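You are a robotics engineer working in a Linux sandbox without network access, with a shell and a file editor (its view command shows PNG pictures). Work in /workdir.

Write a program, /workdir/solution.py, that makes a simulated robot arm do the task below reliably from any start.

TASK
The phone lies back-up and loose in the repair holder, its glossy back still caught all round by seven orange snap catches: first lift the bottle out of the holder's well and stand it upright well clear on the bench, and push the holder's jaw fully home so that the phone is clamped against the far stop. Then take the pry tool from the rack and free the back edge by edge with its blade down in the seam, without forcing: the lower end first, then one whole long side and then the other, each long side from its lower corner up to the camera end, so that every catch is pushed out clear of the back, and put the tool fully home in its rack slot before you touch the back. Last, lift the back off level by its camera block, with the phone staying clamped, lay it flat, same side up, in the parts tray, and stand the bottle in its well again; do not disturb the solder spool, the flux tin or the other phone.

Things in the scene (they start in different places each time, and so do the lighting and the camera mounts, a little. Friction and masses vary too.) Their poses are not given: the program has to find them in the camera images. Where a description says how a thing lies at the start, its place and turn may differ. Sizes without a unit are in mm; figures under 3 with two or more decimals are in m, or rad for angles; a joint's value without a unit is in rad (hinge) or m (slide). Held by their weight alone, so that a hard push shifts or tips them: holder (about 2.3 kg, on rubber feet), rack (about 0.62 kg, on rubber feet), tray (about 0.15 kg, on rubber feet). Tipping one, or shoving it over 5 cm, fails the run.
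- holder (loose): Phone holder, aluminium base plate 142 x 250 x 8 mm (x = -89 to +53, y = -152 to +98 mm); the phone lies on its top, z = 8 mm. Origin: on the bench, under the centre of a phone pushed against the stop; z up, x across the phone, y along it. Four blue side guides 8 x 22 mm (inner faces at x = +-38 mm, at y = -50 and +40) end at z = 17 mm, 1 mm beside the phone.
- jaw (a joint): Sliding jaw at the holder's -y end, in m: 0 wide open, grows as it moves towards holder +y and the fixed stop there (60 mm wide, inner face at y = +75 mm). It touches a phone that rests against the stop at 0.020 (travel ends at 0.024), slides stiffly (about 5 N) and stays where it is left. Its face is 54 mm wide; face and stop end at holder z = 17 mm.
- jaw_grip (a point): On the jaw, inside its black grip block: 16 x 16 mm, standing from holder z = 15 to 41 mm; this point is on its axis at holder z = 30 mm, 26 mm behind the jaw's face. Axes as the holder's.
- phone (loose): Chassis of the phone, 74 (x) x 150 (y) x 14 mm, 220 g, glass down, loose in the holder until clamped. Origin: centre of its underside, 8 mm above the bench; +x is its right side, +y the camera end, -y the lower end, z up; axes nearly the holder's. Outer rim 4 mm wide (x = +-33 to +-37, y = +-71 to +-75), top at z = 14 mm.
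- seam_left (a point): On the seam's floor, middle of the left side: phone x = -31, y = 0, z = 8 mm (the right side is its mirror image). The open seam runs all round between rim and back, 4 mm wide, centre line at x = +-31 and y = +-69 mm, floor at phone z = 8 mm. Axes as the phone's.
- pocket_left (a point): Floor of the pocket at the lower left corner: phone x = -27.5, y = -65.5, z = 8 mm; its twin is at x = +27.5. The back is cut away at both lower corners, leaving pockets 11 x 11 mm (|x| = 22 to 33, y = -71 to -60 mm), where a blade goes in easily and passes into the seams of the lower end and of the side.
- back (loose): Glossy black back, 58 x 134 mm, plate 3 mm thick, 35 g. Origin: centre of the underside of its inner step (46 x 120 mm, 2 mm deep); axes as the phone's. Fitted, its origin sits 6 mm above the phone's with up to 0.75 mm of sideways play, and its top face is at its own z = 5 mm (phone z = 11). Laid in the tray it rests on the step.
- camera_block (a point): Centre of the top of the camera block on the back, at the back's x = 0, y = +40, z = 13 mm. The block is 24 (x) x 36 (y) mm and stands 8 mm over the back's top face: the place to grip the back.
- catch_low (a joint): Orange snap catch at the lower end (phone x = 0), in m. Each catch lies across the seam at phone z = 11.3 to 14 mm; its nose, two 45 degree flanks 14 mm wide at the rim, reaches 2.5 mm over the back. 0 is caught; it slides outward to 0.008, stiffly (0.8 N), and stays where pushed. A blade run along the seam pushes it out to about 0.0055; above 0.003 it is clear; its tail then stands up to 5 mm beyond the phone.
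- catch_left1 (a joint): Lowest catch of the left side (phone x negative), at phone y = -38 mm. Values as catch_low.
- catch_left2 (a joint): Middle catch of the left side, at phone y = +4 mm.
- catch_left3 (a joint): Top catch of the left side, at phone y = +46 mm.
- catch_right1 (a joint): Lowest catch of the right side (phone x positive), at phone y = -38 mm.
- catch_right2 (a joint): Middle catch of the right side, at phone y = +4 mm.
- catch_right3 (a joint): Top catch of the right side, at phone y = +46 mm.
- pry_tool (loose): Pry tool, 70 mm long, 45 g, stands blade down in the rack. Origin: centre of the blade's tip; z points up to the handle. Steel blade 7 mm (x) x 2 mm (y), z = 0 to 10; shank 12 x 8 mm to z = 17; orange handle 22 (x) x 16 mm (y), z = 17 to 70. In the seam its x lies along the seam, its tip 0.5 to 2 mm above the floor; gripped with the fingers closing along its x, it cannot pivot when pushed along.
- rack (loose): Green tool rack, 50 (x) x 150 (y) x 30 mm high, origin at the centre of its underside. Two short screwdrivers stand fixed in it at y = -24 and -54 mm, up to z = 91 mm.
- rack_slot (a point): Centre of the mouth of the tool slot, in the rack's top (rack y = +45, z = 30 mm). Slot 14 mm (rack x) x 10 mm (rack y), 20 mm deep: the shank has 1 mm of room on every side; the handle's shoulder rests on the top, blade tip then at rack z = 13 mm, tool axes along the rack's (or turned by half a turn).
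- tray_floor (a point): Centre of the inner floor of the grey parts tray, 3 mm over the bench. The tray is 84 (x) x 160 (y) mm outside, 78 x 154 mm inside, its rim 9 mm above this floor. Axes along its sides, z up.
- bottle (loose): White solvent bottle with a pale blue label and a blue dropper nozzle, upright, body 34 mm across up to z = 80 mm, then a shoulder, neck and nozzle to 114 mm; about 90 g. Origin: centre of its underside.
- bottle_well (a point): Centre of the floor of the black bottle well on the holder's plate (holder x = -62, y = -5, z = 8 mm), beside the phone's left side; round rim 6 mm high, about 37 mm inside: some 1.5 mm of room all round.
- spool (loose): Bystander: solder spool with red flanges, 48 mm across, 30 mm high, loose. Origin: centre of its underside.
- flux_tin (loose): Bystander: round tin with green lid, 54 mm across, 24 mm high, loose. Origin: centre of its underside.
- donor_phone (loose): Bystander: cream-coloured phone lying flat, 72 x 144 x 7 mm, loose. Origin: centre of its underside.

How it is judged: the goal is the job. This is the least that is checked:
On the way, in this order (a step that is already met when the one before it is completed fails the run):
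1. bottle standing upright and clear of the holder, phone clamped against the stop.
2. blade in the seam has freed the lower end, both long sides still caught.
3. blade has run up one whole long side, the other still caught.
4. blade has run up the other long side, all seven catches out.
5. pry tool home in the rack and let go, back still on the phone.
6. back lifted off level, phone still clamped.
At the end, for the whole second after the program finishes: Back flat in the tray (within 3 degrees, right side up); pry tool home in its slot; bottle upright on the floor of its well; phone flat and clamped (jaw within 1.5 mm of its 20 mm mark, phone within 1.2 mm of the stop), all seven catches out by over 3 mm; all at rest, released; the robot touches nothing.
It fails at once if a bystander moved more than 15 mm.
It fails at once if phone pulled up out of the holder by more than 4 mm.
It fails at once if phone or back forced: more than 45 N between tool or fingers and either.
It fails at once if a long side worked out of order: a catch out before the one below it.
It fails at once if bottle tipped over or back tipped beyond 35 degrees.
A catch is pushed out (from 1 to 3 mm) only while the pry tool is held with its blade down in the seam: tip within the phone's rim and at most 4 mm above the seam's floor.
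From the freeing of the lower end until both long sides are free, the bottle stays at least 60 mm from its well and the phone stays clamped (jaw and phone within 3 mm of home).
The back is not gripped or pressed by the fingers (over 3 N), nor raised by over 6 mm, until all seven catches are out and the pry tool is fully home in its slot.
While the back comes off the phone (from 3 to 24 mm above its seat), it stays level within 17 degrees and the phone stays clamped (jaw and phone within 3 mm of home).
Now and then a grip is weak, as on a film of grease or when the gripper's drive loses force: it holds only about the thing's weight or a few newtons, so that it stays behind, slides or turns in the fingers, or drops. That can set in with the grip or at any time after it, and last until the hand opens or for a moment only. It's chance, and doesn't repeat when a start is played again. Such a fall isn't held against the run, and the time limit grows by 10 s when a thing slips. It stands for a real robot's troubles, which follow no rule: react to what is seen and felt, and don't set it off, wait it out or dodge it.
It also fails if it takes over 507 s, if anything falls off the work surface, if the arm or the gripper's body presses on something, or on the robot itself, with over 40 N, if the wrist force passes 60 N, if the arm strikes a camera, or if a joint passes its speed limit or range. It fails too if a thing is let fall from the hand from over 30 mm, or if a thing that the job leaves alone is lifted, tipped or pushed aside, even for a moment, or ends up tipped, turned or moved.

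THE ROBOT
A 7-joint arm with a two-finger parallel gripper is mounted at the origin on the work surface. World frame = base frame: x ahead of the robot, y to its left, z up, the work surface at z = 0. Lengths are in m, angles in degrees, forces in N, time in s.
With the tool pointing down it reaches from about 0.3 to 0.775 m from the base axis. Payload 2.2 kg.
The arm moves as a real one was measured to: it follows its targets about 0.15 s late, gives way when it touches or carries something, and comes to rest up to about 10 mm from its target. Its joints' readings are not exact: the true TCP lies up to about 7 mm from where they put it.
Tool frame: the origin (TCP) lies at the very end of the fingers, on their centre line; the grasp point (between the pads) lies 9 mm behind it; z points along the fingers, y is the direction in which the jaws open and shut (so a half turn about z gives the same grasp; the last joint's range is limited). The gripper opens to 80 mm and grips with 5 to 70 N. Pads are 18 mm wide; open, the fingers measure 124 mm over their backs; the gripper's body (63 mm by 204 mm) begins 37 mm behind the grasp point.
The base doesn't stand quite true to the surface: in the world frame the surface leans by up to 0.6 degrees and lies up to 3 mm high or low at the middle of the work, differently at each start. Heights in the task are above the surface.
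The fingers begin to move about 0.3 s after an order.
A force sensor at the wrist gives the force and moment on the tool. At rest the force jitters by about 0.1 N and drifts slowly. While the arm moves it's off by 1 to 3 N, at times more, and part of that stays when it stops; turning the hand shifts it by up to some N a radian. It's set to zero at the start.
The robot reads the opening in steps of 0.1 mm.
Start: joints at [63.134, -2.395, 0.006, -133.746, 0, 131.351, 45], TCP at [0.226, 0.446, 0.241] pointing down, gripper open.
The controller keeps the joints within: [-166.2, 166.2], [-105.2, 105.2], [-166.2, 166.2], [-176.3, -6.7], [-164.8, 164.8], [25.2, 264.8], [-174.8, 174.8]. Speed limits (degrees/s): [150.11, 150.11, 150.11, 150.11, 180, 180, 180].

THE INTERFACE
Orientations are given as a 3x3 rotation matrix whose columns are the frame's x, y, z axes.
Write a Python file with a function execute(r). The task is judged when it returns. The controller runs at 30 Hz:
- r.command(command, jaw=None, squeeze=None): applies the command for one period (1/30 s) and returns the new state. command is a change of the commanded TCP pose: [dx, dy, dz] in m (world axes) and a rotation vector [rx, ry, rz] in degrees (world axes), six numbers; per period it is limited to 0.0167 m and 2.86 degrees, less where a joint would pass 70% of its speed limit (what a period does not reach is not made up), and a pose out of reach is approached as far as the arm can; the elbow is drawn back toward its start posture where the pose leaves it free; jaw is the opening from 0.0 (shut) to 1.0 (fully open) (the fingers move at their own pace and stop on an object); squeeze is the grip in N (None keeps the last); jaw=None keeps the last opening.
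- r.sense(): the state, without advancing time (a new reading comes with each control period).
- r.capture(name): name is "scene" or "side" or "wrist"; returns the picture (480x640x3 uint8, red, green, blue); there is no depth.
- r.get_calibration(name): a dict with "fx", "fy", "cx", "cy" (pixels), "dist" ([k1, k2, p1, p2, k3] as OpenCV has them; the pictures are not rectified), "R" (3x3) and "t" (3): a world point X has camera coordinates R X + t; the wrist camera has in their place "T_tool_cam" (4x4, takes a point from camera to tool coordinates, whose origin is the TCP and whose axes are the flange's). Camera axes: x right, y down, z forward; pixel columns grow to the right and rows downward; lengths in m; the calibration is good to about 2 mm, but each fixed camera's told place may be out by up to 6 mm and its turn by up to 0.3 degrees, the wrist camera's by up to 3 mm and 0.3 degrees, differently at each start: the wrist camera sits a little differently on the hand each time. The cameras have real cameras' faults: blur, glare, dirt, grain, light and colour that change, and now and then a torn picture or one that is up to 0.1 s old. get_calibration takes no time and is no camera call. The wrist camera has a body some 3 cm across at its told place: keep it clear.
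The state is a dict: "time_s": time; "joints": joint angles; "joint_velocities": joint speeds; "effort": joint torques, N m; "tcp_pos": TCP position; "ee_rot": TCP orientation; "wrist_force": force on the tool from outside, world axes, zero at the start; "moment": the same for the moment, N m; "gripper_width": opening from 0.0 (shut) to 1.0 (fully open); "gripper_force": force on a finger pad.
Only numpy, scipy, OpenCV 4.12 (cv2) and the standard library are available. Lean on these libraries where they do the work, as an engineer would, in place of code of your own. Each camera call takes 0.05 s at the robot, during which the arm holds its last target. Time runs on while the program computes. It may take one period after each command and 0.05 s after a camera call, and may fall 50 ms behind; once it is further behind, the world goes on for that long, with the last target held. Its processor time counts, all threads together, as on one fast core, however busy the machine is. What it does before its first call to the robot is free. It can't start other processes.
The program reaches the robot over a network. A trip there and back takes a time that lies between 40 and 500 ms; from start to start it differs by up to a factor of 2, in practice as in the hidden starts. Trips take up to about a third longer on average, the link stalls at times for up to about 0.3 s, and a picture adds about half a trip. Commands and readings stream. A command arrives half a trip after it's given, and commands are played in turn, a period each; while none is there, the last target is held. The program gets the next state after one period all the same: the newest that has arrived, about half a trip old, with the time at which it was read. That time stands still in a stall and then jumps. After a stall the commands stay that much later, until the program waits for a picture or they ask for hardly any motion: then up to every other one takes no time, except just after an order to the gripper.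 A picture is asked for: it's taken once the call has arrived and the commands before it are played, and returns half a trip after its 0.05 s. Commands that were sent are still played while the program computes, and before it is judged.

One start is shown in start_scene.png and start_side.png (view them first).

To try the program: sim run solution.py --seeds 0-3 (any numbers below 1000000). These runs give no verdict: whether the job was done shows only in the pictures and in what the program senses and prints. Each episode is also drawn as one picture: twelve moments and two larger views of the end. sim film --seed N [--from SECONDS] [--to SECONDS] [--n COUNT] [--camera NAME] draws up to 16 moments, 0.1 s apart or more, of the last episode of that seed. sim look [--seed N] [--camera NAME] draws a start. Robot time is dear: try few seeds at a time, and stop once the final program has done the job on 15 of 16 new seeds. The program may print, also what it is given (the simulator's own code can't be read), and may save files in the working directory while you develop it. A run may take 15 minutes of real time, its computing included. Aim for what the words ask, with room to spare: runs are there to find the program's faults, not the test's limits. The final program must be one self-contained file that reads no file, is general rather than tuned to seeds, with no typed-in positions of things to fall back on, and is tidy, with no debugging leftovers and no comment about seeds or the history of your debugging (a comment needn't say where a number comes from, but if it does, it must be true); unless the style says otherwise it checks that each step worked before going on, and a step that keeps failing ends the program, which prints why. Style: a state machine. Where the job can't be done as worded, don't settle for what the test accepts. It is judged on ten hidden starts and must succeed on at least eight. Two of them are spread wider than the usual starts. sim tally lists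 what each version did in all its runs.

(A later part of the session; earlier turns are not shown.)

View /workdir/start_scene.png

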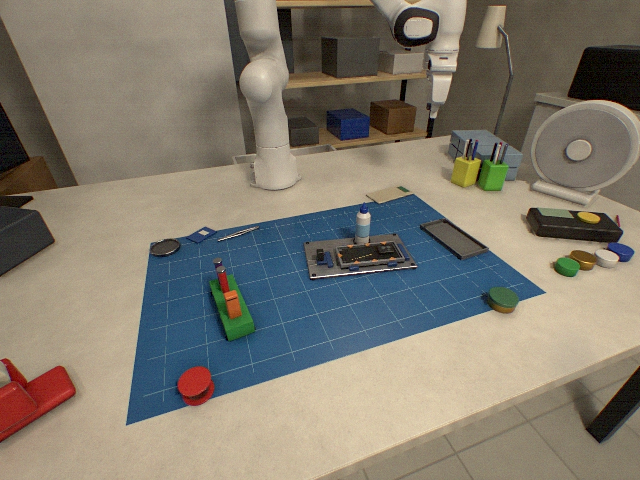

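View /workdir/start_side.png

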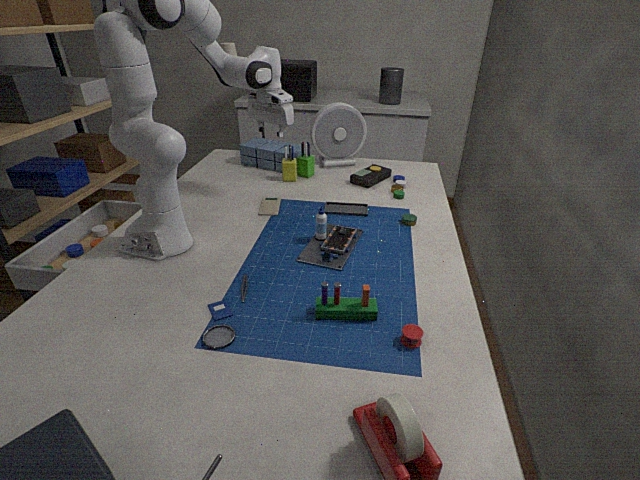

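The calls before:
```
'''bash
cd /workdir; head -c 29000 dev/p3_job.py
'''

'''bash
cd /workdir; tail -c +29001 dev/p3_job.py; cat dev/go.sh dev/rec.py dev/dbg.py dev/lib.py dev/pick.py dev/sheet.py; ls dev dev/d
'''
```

```text


# ------------------------------------------------------------------ the job

BOTTLE_GRIP = 72            # mm of the bottle below the TCP
TOOL_GRIP = 38              # mm of the tool below the TCP
TOOL_SQUEEZE = 50           # N
BLADE_HEIGHT = 1.3 * MM     # above the seam's floor
CLEAR_HEIGHT = 50 * MM      # a carried thing's underside then passes all low things
FREE_HEIGHT = 145 * MM      # the empty hand then passes everything
MAX_FAILURES = 5            # of one state
HAND_FRAME = Pose([0, 0, 0], np.eye(3))
TOOL_IN_HAND = np.array([[0.0, -1, 0], [-1, 0, 0], [0, 0, -1]])
WELL, BESIDE_WELL = (-62, -5), (-112, -5)    # mm, in the holder's frame



class Edge(NamedTuple):
    """One run of the blade, in the phone's frame (mm)."""
    pocket: tuple       # where the blade goes in
    outward: tuple      # direction of the rim
    along: tuple        # direction of the run
    length: float
    gauge: tuple        # a firm place near the run's end, touched to learn the floor's slope


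EDGES = {"low": Edge((-27.5, -66.5, 8), (0, -1, 0), (1, 0, 0), 55, (27.5, -66.5, 8)),
         "right": Edge((28, -65.5, 8), (1, 0, 0), (0, 1, 0), 131, (22, 81, 9)),
         "left": Edge((-28, -65.5, 8), (-1, 0, 0), (0, 1, 0), 131, (-22, 81, 9))}


def require(condition, message):
    if not condition:
        raise StepFailed(message)


def flat_distance(a, b):
    return np.linalg.norm(a[..., :2] - b[..., :2], axis=-1)


def segment_distance(points, start, end):
    span, offsets = end[:2] - start[:2], points[..., :2] - start[:2]
    share = np.clip(offsets @ span / (span @ span + 1e-12), 0, 1)
    return np.linalg.norm(offsets - share[..., None] * span, axis=-1)


class Job:
    """The state machine: each state does one step, checks it and returns the next state."""

    def __init__(self, robot):
        self.arm = Arm(robot)
        self.calibration = robot.get_calibration("wrist")
        told = np.array(self.calibration["T_tool_cam"])
        self.mount = Pose(told[:3, 3], told[:3, :3])
        self.holder = self.phone = self.rack = self.tray = self.bottle = self.back = None
        self.jaw_face = -91             # mm along the holder
        self.jaw_force = 8              # N
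        self.spot, self.bottle_lift = None, None
        self.load = None                # the held thing's pose in the hand
        self.first_cap_row = self.tool_seat = None
        self.caught, self.untouched = list(EDGES), list(EDGES)
        self.back_is_laid = False

    def run(self):
        after_failure = {self.lift_bottle: self.release_bottle, self.park_bottle: self.release_bottle,
                         self.seat_bottle: self.release_bottle, self.take_tool: self.secure_tool,
                         self.free_edge: self.secure_tool, self.check_edge: self.secure_tool,
                         self.return_tool: self.secure_tool, self.lift_back: self.release_back,
                         self.lay_back: self.release_back}
        state, failures = self.survey, Counter()
        while state:
            print(f"{self.arm.state['time_s']:6.1f} s  {state.__name__}")
            try:
                state = state()
            except StepFailed as failure:
                failures[state] += 1
                print(f"{self.arm.state['time_s']:6.1f} s  {state.__name__} failed: {failure}")
                if failures[state] >= MAX_FAILURES:
                    print(f"Giving up: {state.__name__} keeps failing ({failure}).")
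                    return
                state = after_failure.get(state, state)
        print("Done.")

    # ---- looking and moving

    def look(self):
        picture = self.arm.picture()
        hidden = self.load.apply(box_corners((-13, 13), (-10, 10), (0, 70))) if self.tool_seat else None
        return View(picture, self.calibration, self.arm.pose, self.mount, self.arm.opening, hidden)

    @staticmethod
    def locate(name, view, guess, model, spread, reaches=(14, 8, 4, 2), least=0.45):
        pose, share = fit([view], guess, model, spread, reaches)
        DEBUG(name, view, pose, model, share)
        require(share >= least, f"cannot make out the {name}")
        return pose

    def travel(self, point, yaw, height=FREE_HEIGHT, speed=0.25, opening=None):
        """Up to `height`, across, and down to `point`."""
        arm, height = self.arm, max(height, point[2])
        if arm.goal.p[2] < min(height, FREE_HEIGHT) - 10 * MM:
            arm.move(np.r_[arm.goal.p[:2], min(height, FREE_HEIGHT)], 0.6 * speed)
        if opening is not None:
            arm.open(opening)
        arm.move(Pose(np.r_[point[:2], height], hand_down(yaw)), speed)
        if height > point[2]:
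            arm.move(point, 0.5 * speed)

    def carry(self, point, yaw, radius, below, speed):
        """Travel as low as a thing of this radius, hanging this far below the TCP, safely can."""
        height = self.holder.p[2] + CLEAR_HEIGHT + below
        for place, top in ((self.bottle.p, 114), (self.rack.at(0, 45, 0), 83 * (self.tool_seat is None)),
                           (self.rack.at(0, -24, 0), 91), (self.rack.at(0, -54, 0), 91)):
            passing = segment_distance(place, self.arm.goal.p, point)
            if passing < radius + 28 * MM:
                height = max(height, place[2] + (top + 12) * MM + below)
            elif passing < 130 * MM:    # only the gripper's body, 46 mm above the TCP, goes over it
                height = max(height, place[2] + (top + 12 - 46) * MM)
        self.travel(point, yaw, height, speed)

    @property
    def load_pose(self):
        return self.arm.pose @ self.load

    def lower(self, distance, speed=0.008):
        """Go down until something carries the hand or its load; True if something did."""
        self.arm.tare()
        met = self.arm.push(-UP, distance, speed, 1.2) > 0.8
        self.arm.relax(UP)
        return met

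    def insert(self, seat, rise, step):
        """Lower the load into its socket at hand pose `seat`, trying all round if it lands on the edge."""
        arm = self.arm
        for angle in [None, 0, 180, 90, 270, 45, 225, 135, 315]:
            shift = np.zeros(3) if angle is None else rot(UP * np.radians(angle)) @ seat.R[:, 0] * step
            arm.approach(Pose(seat.p + shift + UP * rise, seat.R), 0.02)
            arm.settle()
            met = self.lower(rise + 6 * MM)
            DEBUGP("insert", met, (arm.pose.p - seat.p) / MM)
            if arm.pose.p[2] < seat.p[2] + 3 * MM:
                return
            arm.move(arm.goal.p + UP * 3 * MM, 0.02)
            arm.rest()
        raise StepFailed("it does not go into its place")

    def let_go(self, opening, rise):
        self.arm.open(opening)
        self.load = self.tool_seat = None
        self.arm.wait_for_fingers()
        self.arm.move(self.arm.goal.p + UP * rise, 0.08)

    # ---- finding the things

    def survey(self):
        views = []
        for y in (0.29, 0.02, -0.25):
            self.arm.move(Pose([0.53, y, 0.4], rot([0, -0.34, 0]) @ hand_down(0)), 0.3)
            views.append(self.look())
        self.correct_mount(views)
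        bench, found = BenchMap(views), []
        for name, find, model in (("holder", bench.find_holder, holder_outline),
                                  ("rack", bench.find_rack, rack_outline),
                                  ("tray", bench.find_tray, tray_outline)):
            guess = find()
            pose, share = fit(views, guess, model, (4, 4, 0, 0, 0, 3), (6, 4, 3))
            DEBUG(name, views[1], pose, model, share)
            require(share > 0.4, f"cannot find the {name}")
            found.append(pose)
        self.holder, self.rack, self.tray = found
        self.choose_spot(bench)
        return self.find_bottle_in_well

    def correct_mount(self, views):
        """The fingertips' place in the pictures tells where the camera really sits."""
        own = [copy(view) for view in views]
        for view in own:
            view.hand, view.clear = HAND_FRAME, np.ones_like(view.clear)
        seen, share = fit(own, HAND_FRAME, finger_outline, (3, 3, 3, 0, 0, 0), (18, 10, 5, 3))
        DEBUG("fingers", own[1], seen, finger_outline, share)
        require(share > 0.35, "cannot make out the fingertips")
        self.mount = seen.inverse() @ self.mount
        for view in views:
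            view.mount = self.mount

    def choose_spot(self, bench):
        """The nearest bare place for the bottle that the hand will not need later."""
        holder, places, clearance = self.holder, bench.places, bench.clearance()
        beside, reach = holder.at(*BESIDE_WELL, 0), np.linalg.norm(places, axis=2)
        plate = bench.distance(holder, (-89, 53), (-152, 98))
        margins = [clearance - 35 * MM, plate - 45 * MM, reach - 0.33, 0.72 - reach,
                   flat_distance(places, holder.at(*WELL, 0)) - 90 * MM,
                   bench.distance(holder, (-130, 130), (-101, -37)) - 35 * MM,
                   bench.distance(holder, (-65, 90), (-255, 170)) - 35 * MM,
                   bench.distance(self.rack, (-25, 25), (-75, 75)) - 70 * MM,
                   flat_distance(places, self.rack.at(0, 45, 0)) - 140 * MM,
                   bench.distance(self.tray, (-30, 30), (-145, 145)) - 40 * MM,
                   0.05 * (segment_distance(places, holder.at(0, 40, 0), self.tray.p) - 160 * MM)]
        cost = flat_distance(places, beside) + 30 * sum(np.maximum(-margin, 0) for margin in margins)
        cost[clearance < 24 * MM] = np.inf
        require(np.isfinite(cost.min()), "no free place for the bottle")
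        spot = np.r_[places[np.unravel_index(cost.argmin(), cost.shape)], holder.p[2]]
        self.spot = holder.apply(holder.local(spot) * [1, 1, 0])
        way = tuple(np.rint((np.linspace(beside, spot, 40)[:, :2] - bench.CORNER) / bench.CELL).astype(int).T)
        bare = np.all(clearance[way] > np.minimum(plate[way] - 6 * MM, 22 * MM)) and plate[way].min() > 19 * MM
        self.bottle_lift = 7 * MM if bare else 40 * MM
        DEBUGP("spot", spot, holder.local(self.spot) / MM, cost.min(), bare)

    def inspect_holder(self):
        """From above with an empty hand: the holder, the phone in it and the jaw."""
        self.travel(self.holder.at(10, -35, 190), self.holder.yaw, opening=MAX_OPENING)
        view = self.look()
        self.holder = self.locate("holder", view, self.holder, holder_outline, (3, 3, 3, 0, 0, 1))
        self.phone = self.locate("phone", view, self.holder.shifted(0, -2 if self.untouched else 0, 8),
                                 self.phone_model, (1, 4, 0, 0, 0, 0.4), (10, 6, 3, 2) if self.untouched else (4, 3, 2), 0.35)
        jaw = self.locate("jaw", view, self.holder.shifted(0, self.jaw_face, 0), jaw_outline,
                          (0.3, 5, 0, 0, 0, 0), least=0.25)
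        self.jaw_face = self.holder.local(jaw.p)[1] / MM
        DEBUGP("phone", self.holder.local(self.phone.p) / MM, "jaw", self.jaw_face)
        return view

    def phone_model(self, eye):
        return phone_outline(eye, self.untouched)

    def is_clamped(self):
        return self.holder.local(self.phone.p)[1] > -0.8 * MM and self.jaw_face > -76

    # ---- the bottle

    def find_bottle_in_well(self):
        self.bottle = self.locate("bottle", self.inspect_holder(), self.holder.shifted(*WELL, 8),
                                  bottle_outline, (1, 1, 0, 0, 0, 0), (8, 4, 2), 0.35)
        return self.lift_bottle

    def find_bottle(self):
        """Look where the bottle was last let go; it may stand on the bench, in the well or on its rim."""
        last = self.bottle.p
        self.travel(np.r_[last[:2], self.holder.p[2] + FREE_HEIGHT], self.holder.yaw, opening=MAX_OPENING)
        view = self.look()

        x, y, z = self.holder.local(last) / MM
        on_rim = 2.5 < np.hypot(x - WELL[0], y - WELL[1]) < 22 and z > 11
        level = 14 if on_rim else 8 if x > -89 and -152 < y < 98 else 0
        level = z if abs(z - level) < 2.5 else level
        steps = range(-24, 25, 3)
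        guesses = [self.holder.shifted(x + dx, y + dy, level) for dx in steps for dy in steps]
        bottle, share = search(view, guesses, bottle_outline, (3, 3, 0, 0, 0, 0))
        DEBUG("bottle", view, bottle, bottle_outline, share)
        require(share > 0.45, "cannot see the bottle standing upright")
        self.bottle = bottle
        from_well = flat_distance(bottle.p, self.holder.at(*WELL, 0))
        if self.back_is_laid and not on_rim and from_well < 3.5 * MM:
            return None
        if not self.back_is_laid and flat_distance(bottle.p, self.spot) < 8 * MM:
            return self.clamp_phone
        return self.lift_bottle

    def lift_bottle(self):
        arm, foot = self.arm, self.bottle.p
        self.travel(foot + UP * 128 * MM, self.holder.yaw, opening=60 * MM)
        arm.approach(foot + UP * 92 * MM, 0.06)
        arm.settle(0.6 * MM)
        arm.approach(foot + UP * (BOTTLE_GRIP + 4) * MM, 0.025, 3)
        if self.lower(4 * MM):    # its nozzle met the palm: it stands higher than thought
            foot = np.r_[foot[:2], arm.pose.p[2] - 68 * MM]
        arm.move(foot + UP * BOTTLE_GRIP * MM, 0.02)
        arm.settle(0.5 * MM)
        self.load = Pose(arm.pose.local(foot) * [1, 0, 1], arm.pose.R.T)
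        arm.grip(33.5 * MM, 35)
        self.first_cap_row = cap_row(self.look())
        self.move_bottle(np.r_[foot[:2], self.holder.p[2] + (19 if self.over_plate(foot) else 7) * MM], 0.02)
        self.check_bottle()
        return self.seat_bottle if self.back_is_laid else self.park_bottle

    def over_plate(self, foot):
        x, y, _ = self.holder.local(foot) / MM
        return x > -109 and -172 < y < 118

    def move_bottle(self, foot, speed):
        self.arm.move(foot - self.arm.goal.R @ self.load.p, speed)

    def check_bottle(self):
        shift = cap_row(self.look()) - self.first_cap_row
        DEBUGP("cap", self.first_cap_row, shift)
        if abs(shift) > 6:
            raise Slipped("the bottle moved in the fingers")

    def cross_bench(self, target):
        """Carry the bottle, low and slowly, to stand over `target`."""
        height = self.spot[2] + self.bottle_lift
        self.move_bottle(np.r_[self.arm.goal.apply(self.load.p)[:2], height], 0.04)
        self.move_bottle(np.r_[target[:2], height], 0.04)

    def park_bottle(self):
        if self.over_plate(self.load_pose.p):
            self.move_bottle(self.holder.at(*BESIDE_WELL, 19), 0.035)
        self.cross_bench(self.spot)
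        self.move_bottle(self.spot + UP * 6 * MM, 0.04)
        self.arm.wait(1.0)
        require(self.lower(14 * MM), "the bottle did not meet the bench")
        return self.release_bottle

    def seat_bottle(self):
        arm = self.arm
        if not self.over_plate(self.load_pose.p):
            self.cross_bench(self.holder.at(*BESIDE_WELL, 0))
            self.move_bottle(self.holder.at(*BESIDE_WELL, 19), 0.04)
            self.check_bottle()
        self.move_bottle(self.holder.at(*WELL, 19), 0.035)
        self.insert(Pose(self.holder.at(*WELL, 8) - arm.goal.R @ self.load.p, arm.goal.R), 10 * MM, 1.8 * MM)
        return self.release_bottle

    def release_bottle(self):
        """Stand the bottle on the nearest level place, if it is in the hand at all, and let go."""
        arm = self.arm
        arm.grip_width = None
        if self.load is not None:
            foot = self.load_pose.p
            if arm.opening > 10 * MM and self.holder.local(foot)[2] > (8 if self.over_plate(foot) else 0) * MM + 2.5 * MM:
                off_well = flat_distance(foot, self.holder.at(*WELL, 0))
                if self.over_plate(foot) and off_well > 2 * MM:
                    level = self.holder.at(*(WELL if off_well < 20 * MM else BESIDE_WELL), 0)
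                    self.move_bottle(np.r_[level[:2], arm.goal.apply(self.load.p)[2]], 0.03)
                arm.rest()
                self.lower(self.holder.local(self.load_pose.p)[2] + 2 * MM)
            self.bottle = self.load_pose
        self.let_go(60 * MM, 30 * MM)
        return self.find_bottle

    # ---- the jaw

    def clamp_phone(self):
        arm = self.arm
        self.inspect_holder()
        forward, behind = self.holder.R[:, 1], 34 + 15    # face to the block's back, TCP to a finger's back
        self.travel(self.holder.at(0, self.jaw_face - behind - 9, 60), self.holder.yaw, opening=0)
        arm.approach(self.holder.at(0, self.jaw_face - behind - 9, 29), 0.04)
        arm.settle(0.7 * MM)
        arm.tare()
        with arm.yielding(keep_height=True):
            arm.move(self.holder.at(0, -75 - behind + 3, 29), 0.012, lambda: -arm.force @ forward > self.jaw_force)
        force = arm.push(forward, 20 * MM, 0.004, self.jaw_force)
        DEBUGP("jaw force", force, self.holder.local(arm.pose.p) / MM)
        self.jaw_face = min(self.holder.local(arm.pose.p)[1] / MM + behind, -75)
        arm.goal = Pose(arm.pose.p, arm.goal.R)
        arm.move(arm.goal.p - forward * 7 * MM, 0.03)
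        self.inspect_holder()
        self.jaw_force += 1.5
        require(self.is_clamped(), "the phone is not clamped")
        return self.take_tool if self.caught else self.find_back_on_phone

    # ---- the pry tool

    @property
    def rack_yaw(self):
        return wrap(self.rack.yaw + np.pi / 2, np.pi)

    def inspect_rack(self):
        """From above with an empty hand: the rack, and the tool standing in it."""
        self.travel(self.rack.at(0, 25, 165) - hand_down(self.rack_yaw)[:, 0] * 10 * MM, self.rack_yaw,
                    opening=MAX_OPENING)
        view = self.look()
        self.rack = self.locate("rack", view, self.rack, rack_outline, (3, 3, 3, 0, 0, 2))
        tool = self.locate("pry tool", view, self.rack.shifted(0, 45, 13), handle_top_outline, (2, 2, 0, 0, 0, 3))
        DEBUGP("tool in rack", self.rack.local(tool.p) / MM)
        return tool

    def take_tool(self):
        arm, tool = self.arm, self.inspect_rack()
        self.travel(tool.at(0, 0, 82), self.rack_yaw, opening=44 * MM)
        arm.settle(0.8 * MM)
        arm.approach(tool.at(0, 0, TOOL_GRIP), 0.03)
        arm.settle(0.5 * MM)
        arm.grip(22 * MM, TOOL_SQUEEZE)
        view = self.look()
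        self.load = Pose(view.hand.local(tool.p) * [1, 0, 1], TOOL_IN_HAND)
        self.tool_seat = ToolSeat(view, self.load)
        with arm.yielding():
            arm.move(arm.goal.p + UP * 9 * MM, 0.02)
        self.check_tool(self.look())
        arm.move(arm.goal.p + UP * 16 * MM, 0.03)
        return self.free_edge if self.caught else self.return_tool

    def tool_has_moved(self, view):
        tool, slide, pivot = self.tool_seat.measure(view)
        DEBUGP("tool change", slide / MM, np.degrees(pivot), [round(m[2]*1000,1) for m in self.tool_seat.marks])
        moved = abs(slide) > 1.5 * MM or abs(pivot) > np.radians(1.8)
        self.load = tool if moved else self.tool_seat.tool
        return moved

    def check_tool(self, view):
        if self.tool_has_moved(view):
            raise Slipped("the tool moved in the fingers")

    def hand_for_tool(self, tip, yaw):
        return Pose(tip, hand_down(yaw) @ TOOL_IN_HAND) @ self.load.inverse()

    def carry_tool(self, tip, yaw):
        self.carry(tip - hand_down(yaw) @ self.load.p, yaw, 40 * MM, self.load.p[2], 0.18)

    def inspect_phone(self, across):
        """With the tool in hand, along or across the phone: the phone's pose and the tool's seat."""
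        self.carry_tool(self.phone.at(*((0, -75) if across else (-28, -12)), 54), self.phone.yaw + across * np.pi / 2)
        view = self.look()
        self.check_tool(view)
        self.phone = self.locate("phone", view, self.phone, self.phone_model, (1, 1, 0, 0, 0, 0.2), (7, 4, 2), 0.35)
        DEBUGP("phone", self.holder.local(self.phone.p) / MM)
        return view

    def touch_with_blade(self, place, yaw):
        """Lower the blade onto a place in the phone's frame; returns how much higher it is than expected."""
        arm, point = self.arm, self.phone.at(*place)
        arm.move(self.hand_for_tool(point + UP * 22 * MM, yaw), 0.1)
        arm.approach(self.hand_for_tool(point + UP * 10 * MM, yaw), 0.03)
        arm.settle()
        require(self.lower(14 * MM, 0.007), "the blade found no surface")
        excess = self.load_pose.p[2] - point[2]
        DEBUGP("touch", (self.load_pose.p - point) / MM, arm.force)
        require(abs(excess) < 2.5 * MM, "the blade stopped at the wrong height")
        return excess

    def free_edge(self):
        """Into the pocket, down to the floor, up a little, out to the rim, and along the seam."""
        arm, run = self.arm, EDGES[self.caught[0]]
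        across = run.along[0] != 0
        self.inspect_phone(across)
        yaw, outward = self.phone.yaw + across * np.pi / 2, self.phone.R @ run.outward
        far = self.touch_with_blade(run.gauge, yaw)
        arm.move(arm.goal.p + UP * 22 * MM, 0.05)
        near = self.touch_with_blade(run.pocket, yaw)
        require(abs(far - near) < 2 * MM, "the blade missed the pocket")
        span = np.subtract(run.gauge, run.pocket) @ run.along * MM
        along = self.phone.R @ run.along + UP * (far - near) / span
        arm.move(arm.goal.p + UP * BLADE_HEIGHT, 0.01)
        arm.wait(0.4)
        arm.settle()
        arm.tare()
        force = arm.push(outward, 7.5 * MM, 0.006, 1.0)
        DEBUGP("wall", force, self.phone.local(self.load_pose.p) / MM, "height", (self.phone.local(self.load_pose.p)[2] - near) / MM - 8)
        require(force > 0.4, "the blade did not meet the rim")
        arm.relax(outward)
        arm.move(arm.goal.p + outward * 0.8 * MM, 0.01)    # lean on the rim, against the catches' push
        self.untouched = self.caught[1:]
        with arm.yielding(keep_height=True):
            blocked = arm.move(arm.goal.p + along * run.length * MM, 0.014, lambda: np.linalg.norm(arm.force) > 8)
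        arm.rest()
        DEBUGP("end", blocked, self.phone.local(self.load_pose.p) / MM, arm.force)
        require(not blocked, "the blade was blocked in the seam")
        if PROBE:
            z = self.load_pose.p[2]; self.lower(4 * MM, 0.005); DEBUGP("PROBE blade height", (z - self.load_pose.p[2]) / MM)
        arm.goal = Pose(arm.pose.p - outward * 0.7 * MM, arm.goal.R)
        with arm.yielding():
            arm.move(arm.goal.p + UP * 11 * MM, 0.02)
        self.check_tool(self.look())
        return self.check_edge

    def check_edge(self):
        view = self.inspect_phone(False)
        travels = [catch_travel(view, self.phone, base) for base in CATCHES[self.caught[0]]]
        DEBUGP("catches", [catch_travel(view, self.phone, base) for side in CATCHES.values() for base in side])
        require(min(travels) > 3.4, f"a catch of the {self.caught[0]} edge is not clear")
        self.caught.pop(0)
        return self.free_edge if self.caught else self.return_tool

    def secure_tool(self):
        """After trouble with the tool in hand: get it out of the seam, and seat it afresh if it slipped."""
        arm = self.arm
        arm.goal = Pose(arm.pose.p, arm.goal.R)
        if self.tool_seat is None or (flat_distance(self.load_pose.p, self.rack.at(0, 45, 0)) < 8 * MM
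                                      and self.rack.local(self.load_pose.p)[2] < 26 * MM):
            arm.grip_width = None
            if self.tool_seat is not None:
                self.lower(self.rack.local(self.load_pose.p)[2] - 11 * MM)
            self.let_go(44 * MM, 10 * MM)
            return self.take_tool
        require(arm.opening > 15 * MM, "the tool has fallen")
        moved = self.tool_has_moved(self.look())
        if self.holder.local(self.load_pose.p)[2] < 26 * MM:
            if moved or not arm.least_grip:
                self.regrip_standing_tool()
            with arm.yielding():
                arm.move(arm.goal.p + UP * 14 * MM, 0.015)
            moved = self.tool_has_moved(self.look()) or moved
        sound = arm.least_grip and arm.grip_width and not moved
        return self.free_edge if sound and self.caught else self.return_tool

    def regrip_standing_tool(self):
        """With the blade on the seam's floor, open so briefly that the tool has no time to tip."""
        arm = self.arm
        slide = self.load.p[2] - self.tool_seat.tool.p[2]
        self.lower(max(self.holder.local(self.load_pose.p)[2] - 16 * MM, 0) + max(slide, 0) + 1 * MM)
        arm.open(28 * MM)
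        arm.wait(2 * DT)
        arm.grip(22 * MM, TOOL_SQUEEZE)
        self.tool_has_moved(self.look())

    def return_tool(self):
        arm = self.arm
        self.carry_tool(self.rack.at(0, 45, 52), self.rack_yaw)
        view = self.look()
        self.tool_has_moved(view)
        self.rack = self.locate("rack", view, self.rack, rack_outline, (0.5, 0.5, 0, 0, 0, 0), (6, 3, 2), 0.25)
        arm.approach(self.hand_for_tool(self.rack.at(0, 45, 35), self.rack_yaw), 0.03)
        arm.settle(1 * MM)
        self.insert(self.hand_for_tool(self.rack.at(0, 45, 13), self.rack_yaw), 10 * MM, 1.3 * MM)
        self.tool_has_moved(self.look())
        require(self.rack.local(self.load_pose.p)[2] < 16 * MM, "the tool slid up instead of going home")
        self.let_go(44 * MM, 45 * MM)
        return self.take_tool if self.caught else self.check_rack

    def check_rack(self):
        home = flat_distance(self.inspect_rack().p, self.rack.at(0, 45, 0)) < 2.2 * MM
        return self.find_back_on_phone if home else self.take_tool

    # ---- the back

    def find_back_on_phone(self):
        self.inspect_holder()
        self.back = self.phone.shifted(0, 0, 6)
        return self.lift_back if self.is_clamped() else self.clamp_phone

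    def find_back(self):
        """Look where the back was last let go or lost."""
        last = self.back
        self.travel(np.r_[last.at(-10, -12, 0)[:2], 0.16], last.yaw, opening=MAX_OPENING)
        view = self.look()
        floor = self.holder.p[2]
        guesses = [Pose.flat(*last.at(dx, dy, 0)[:2], floor + z * MM, last.yaw + np.radians(turn))
                   for dx in range(-18, 19, 6) for dy in range(-18, 19, 6)
                   for turn in range(-18, 19, 6) for z in (2, 16)]
        back, share = search(view, guesses, back_outline, (4, 4, 6, 1, 1, 4))
        DEBUG("back", view, back, back_outline, share)
        require(share > 0.45, "cannot find the back")
        self.back = back
        self.tray = self.locate("tray", view, self.tray, tray_outline, (1, 1, 0, 0, 0, 0.5), (5, 3, 2), 0)
        corners = self.tray.local(back.apply(box_corners((-29, 29), (-67, 67), (0,)))) / MM
        DEBUGP("back in tray", np.abs(corners).max(0))
        self.back_is_laid = bool(np.all(np.abs(corners[:, :2]) < (39.5, 77.5)) and back.R[2, 2] > np.cos(np.radians(4)))
        return self.fetch_bottle if self.back_is_laid else self.lift_back

    def lift_back(self):
        """The fingers close along the back, so that its weight cannot turn it between them."""
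        arm, back = self.arm, self.back
        upright = back if back.R[2, 2] < np.cos(np.radians(3)) else Pose.flat(*back.p, back.yaw)
        facing = upright.R @ hand_down(0)
        self.travel(back.at(0, 40, 40), back.yaw, opening=46 * MM)
        arm.approach(Pose(back.at(0, 40, 17), facing), 0.04)
        arm.settle(0.5 * MM)
        require(self.lower(17 * MM, 0.006), "the fingers met nothing beside the camera block")
        depth = back.local(arm.pose.p)[2]
        DEBUGP("depth", depth / MM)
        require(depth < 11 * MM, "the fingers landed on the camera block")
        arm.move(arm.goal.p + UP * 0.4 * MM, 0.01)
        arm.wait(0.5)
        self.load = arm.pose.inverse() @ back
        self.load.p[1] = 40 * MM
        arm.grip(36 * MM, 30)
        with arm.yielding():
            arm.move(arm.goal.p + UP * 26 * MM, 0.02)
        arm.wait(0.6)
        return self.lay_back

    def lay_back(self):
        arm = self.arm
        yaw = wrap(self.tray.yaw - np.pi / 2, np.pi) + np.pi / 2
        target = Pose.flat(*self.tray.at(0, 0, 3), yaw).shifted(0, -2, 0) @ self.load.inverse()
        self.carry(target.p + UP * 20 * MM, yaw, 112 * MM, self.load.p[2], 0.14)
        arm.approach(Pose(target.p + UP * 7 * MM, target.R), 0.025)
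        arm.wait(0.8)
        require(self.lower(14 * MM), "the back did not meet the tray")
        return self.release_back

    def release_back(self):
        """Let go of the back; if it still hangs in a weak grip, first bring it to the phone or the tray."""
        arm = self.arm
        if self.load is not None:
            back = self.load_pose
            if arm.grip_width and back.p[2] > self.tray.p[2] + 6 * MM:
                if flat_distance(back.p, self.back.p) > 3 * MM:
                    return self.lay_back
                arm.grip_width = None
                self.lower(back.p[2] - self.back.p[2] + 2 * MM, 0.012)
            self.back = self.load_pose
        self.let_go(44 * MM, 30 * MM)
        return self.find_back

    def fetch_bottle(self):
        self.inspect_holder()
        return self.find_bottle if s
```

```text
elf.is_clamped() else self.clamp_phone


def execute(r):
    Job(r).run()
cd /workdir; (cat dev/p1_arm.py dev/p2_vis.py dev/p3_job.py; echo "_NAME='$1'"; cat dev/rec.py dev/dbg.py) > dev/run.py; sim run dev/run.py --seeds $2 > dev/$1.txt 2>&1


class _Rec:
    def __init__(s, r):
        s.r, s.log, s.shots, s.arm, s.marks = r, [], [], None, []
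    def sense(s): return s.r.sense()
    def get_calibration(s, n): return s.r.get_calibration(n)
    def command(s, c, **k):
        st = s.r.command(c, **k); a = _ARM[0]
        s.log.append((st, a.path.p, a.path.R, a.sent.p, a.trim.copy())); return st
    def capture(s, n):
        im = s.r.capture(n); s.shots.append((n, im, s.r.sense(), len(s.log))); return im
_ARM = [None]
_init = Arm.__init__
def _init2(self, r):
    _ARM[0] = self; _init(self, r)
Arm.__init__ = _init2
_execute = execute
def execute(r):
    import pickle, zlib, traceback
    rec = _Rec(r); cal = {n: r.get_calibration(n) for n in ('scene', 'side', 'wrist')}
    tag = '%04x' % (zlib.crc32(np.asarray(cal['scene']['t']).tobytes()) & 0xffff)
    print('TAG', tag)
    try: _execute(rec)
    except Exception: print(traceback.format_exc())
    finally: pickle.dump((cal, rec.log, rec.shots), open(f'/workdir/dev/d/{_NAME}_{tag}.pkl', 'wb')); pickle.dump(_FITS, open(f'/workdir/dev/d/fits{_NAME}_{tag}.pkl', 'wb'))
np.set_printoptions(precision=2,suppress=True,linewidth=200)
_FITS=[]
def DEBUG(name,view,pose,model,share):
    _FITS.append((name,view.shot,_ARM[0].state['time_s'],view.project(pose.apply(model(pose.local(view.camera.p))[:,:3])),share,pose.p,pose.R))
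    print('      fit',name,view.shot,pose.p*1000,np.degrees(rotvec(pose.R@rot(-UP*pose.yaw)))[:2],round(np.degrees(pose.yaw),2),round(share,2))
def DEBUGP(*a):print("     ",round(_ARM[0].state["time_s"],1),*[round(float(x),2) if isinstance(x,float) else np.array(x) if isinstance(x,list) else x for x in a])
_vi=View.__init__
def _vi2(s,*a,**k):_vi(s,*a,**k);s.shot=len(_ARM[0].robot.shots)-1
View.__init__=_vi2
PROBE=True
import pickle,glob,sys,time
exec(open('/workdir/dev/p1_arm.py').read());exec(open('/workdir/dev/p2_vis.py').read())
np.set_printoptions(precision=2,suppress=True,linewidth=200)
def mkview(cal,sh,mount=None,held=None):
    T=cal['wrist']['T_tool_cam'];s=sh[2]
    v=View(sh[1],cal['wrist'],Pose(s['tcp_pos'],s['ee_rot']),mount or Pose(T[:3,3],T[:3,:3]),s['gripper_width']*.08,held);v.raw=sh[1];return v
def draw(v,items,k=2,gain=1):
    im=cv2.resize(cv2.convertScaleAbs(v.raw[...,::-1],alpha=gain),None,fx=k,fy=k,interpolation=cv2.INTER_CUBIC)
    for pose,model in items:
        for u in v.project(pose.apply(model(pose.local(v.camera.p))[:,:3])):
            cv2.circle(im,tuple(int(x) for x in np.clip((u+.5)*k,-1e4,1e4)),1,(0,255,255),-1)
    return im
def ps(p):return f'{p.p*1000} {np.degrees(rotvec(p.R@rot(-UP*p.yaw)))[:2]} {np.degrees(p.yaw):.2f}'
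def load(n):
    cal,log,shots=pickle.load(open(f'/workdir/dev/d/{n}.pkl','rb'));F=pickle.load(open(f'/workdir/dev/d/fits{n}.pkl','rb'))
    def view(i):
        v=mkview(cal,shots[i]);s=shots[i][2];v.hand=v.hand.moved(jacobian(np.radians(s['joints']),s['tcp_pos'])@JOINT_OFFSETS)
        f=F[0];v.mount=Pose(f[5],f[6]).inverse()@v.mount;return v
    return view,[(f[0],f[1],Pose(f[5],f[6])) for f in F],log
import pickle,sys,cv2,numpy as np
ims=[];k=float(sys.argv[1])
for a in sys.argv[2:]:
    n,what=a.split(':');cal,log,shots=pickle.load(open(f'/workdir/dev/d/{n}.pkl','rb'));F=pickle.load(open(f'/workdir/dev/d/fits{n}.pkl','rb'))
    for w in what.split(','):
        i=int(w) if w.lstrip('-').isdigit() else [f[1] for f in F if f[0]==w][-1]
        im=cv2.resize(shots[i][1][...,::-1],None,fx=k,fy=k,interpolation=cv2.INTER_AREA)
        for f in F:
            if f[1]==i:
                for u in f[3]:cv2.circle(im,tuple(int(x) for x in np.clip((u+.5)*k,-1e4,1e4)),0,(0,255,255),-1)
        cv2.putText(im,f"{n} {i} t={shots[i][2]['time_s']:.0f}",(5,18),0,.6,(0,0,255),2);ims.append(im)
n=min(int(2000//(640*k)),len(ims));ims+=[ims[0]*0]*(-len(ims)%n)
cv2.imwrite('/workdir/dev/b.png',np.vstack([np.hstack(ims[i:i+n]) for i in range(0,len(ims),n)]))
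import pickle,sys,cv2,numpy as np
cal,log,shots=pickle.load(open(f'/workdir/dev/d/{sys.argv[1]}.pkl','rb'));F=pickle.load(open(f'/workdir/dev/d/fits{sys.argv[1]}.pkl','rb'))
ids=[int(x) for x in sys.argv[2].split(',')] if len(sys.argv)>2 and sys.argv[2]!='all' else list(range(len(shots)))
k=float(sys.argv[3]) if len(sys.argv)>3 else .55;n=int(2000//(640*k));ims=[]
for i in ids:
    im=cv2.resize(shots[i][1][...,::-1],None,fx=k,fy=k,interpolation=cv2.INTER_CUBIC if k>1 else cv2.INTER_AREA)
    if len(sys.argv)<5:
      for f in F:
        if f[1]==i:
            for u in f[3]:cv2.circle(im,tuple(int(x) for x in np.clip((u+.5)*k,-1e4,1e4)),0 if k<1.4 else 1,(0,255,255),-1)
    cv2.putText(im,f"{i} t={shots[i][2]['time_s']:.0f}",(5,18),0,.6,(0,0,255),2);ims.append(im)
n=min(n,len(ims));ims+=[ims[0]*0]*(-len(ims)%n)
cv2.imwrite('/workdir/dev/b.png',np.vstack([np.hstack(ims[i:i+n]) for i in range(0,len(ims),n)]))
dev:
a.png
b.png
c1.py
c2.py
d
dbg.py
e1.py
e2.py
e3b.py
e4b.py
g.py
go.sh
kin.py
lib.py
lsim.py
p1_arm.py
p2_vis.py
p3_job.py
pick.py
plot.py
r1.txt
r2.txt
r3.txt
rec.py
run.py
sheet.py
t1.py
t10.py
t11.py
t2.py
t3.py
t4.py
t5.py
t6.py
t7.py
t8.py
t9.py
v1.py
v2.py
v3.py
v4.py
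v5.py
v6.py
v7.py
v8.py
v9.py
x1.png
x2.png

dev/d:
ba.pkl
e1_989982.pkl
e2.pkl
e3_027f.pkl
e3_248c.pkl
e3_3d26.pkl
e3_4bfc.pkl
e3_7c01.pkl
e4_0266.pkl
e4_311b.pkl
fitsr1_311b.pkl
fitsr2_027f.pkl
fitsr2_248c.pkl
fitsr2_7c01.pkl
fitsr2_8261.pkl
fitsr3_28eb.pkl
fitsr3_2c3d.pkl
fitsr3_9365.pkl
fitsr3_d606.pkl
r1_311b.pkl
r2_027f.pkl
r2_248c.pkl
r2_7c01.pkl
r2_8261.pkl
r3_28eb.pkl
r3_2c3d.pkl
r3_9365.pkl
r3_d606.pkl
```

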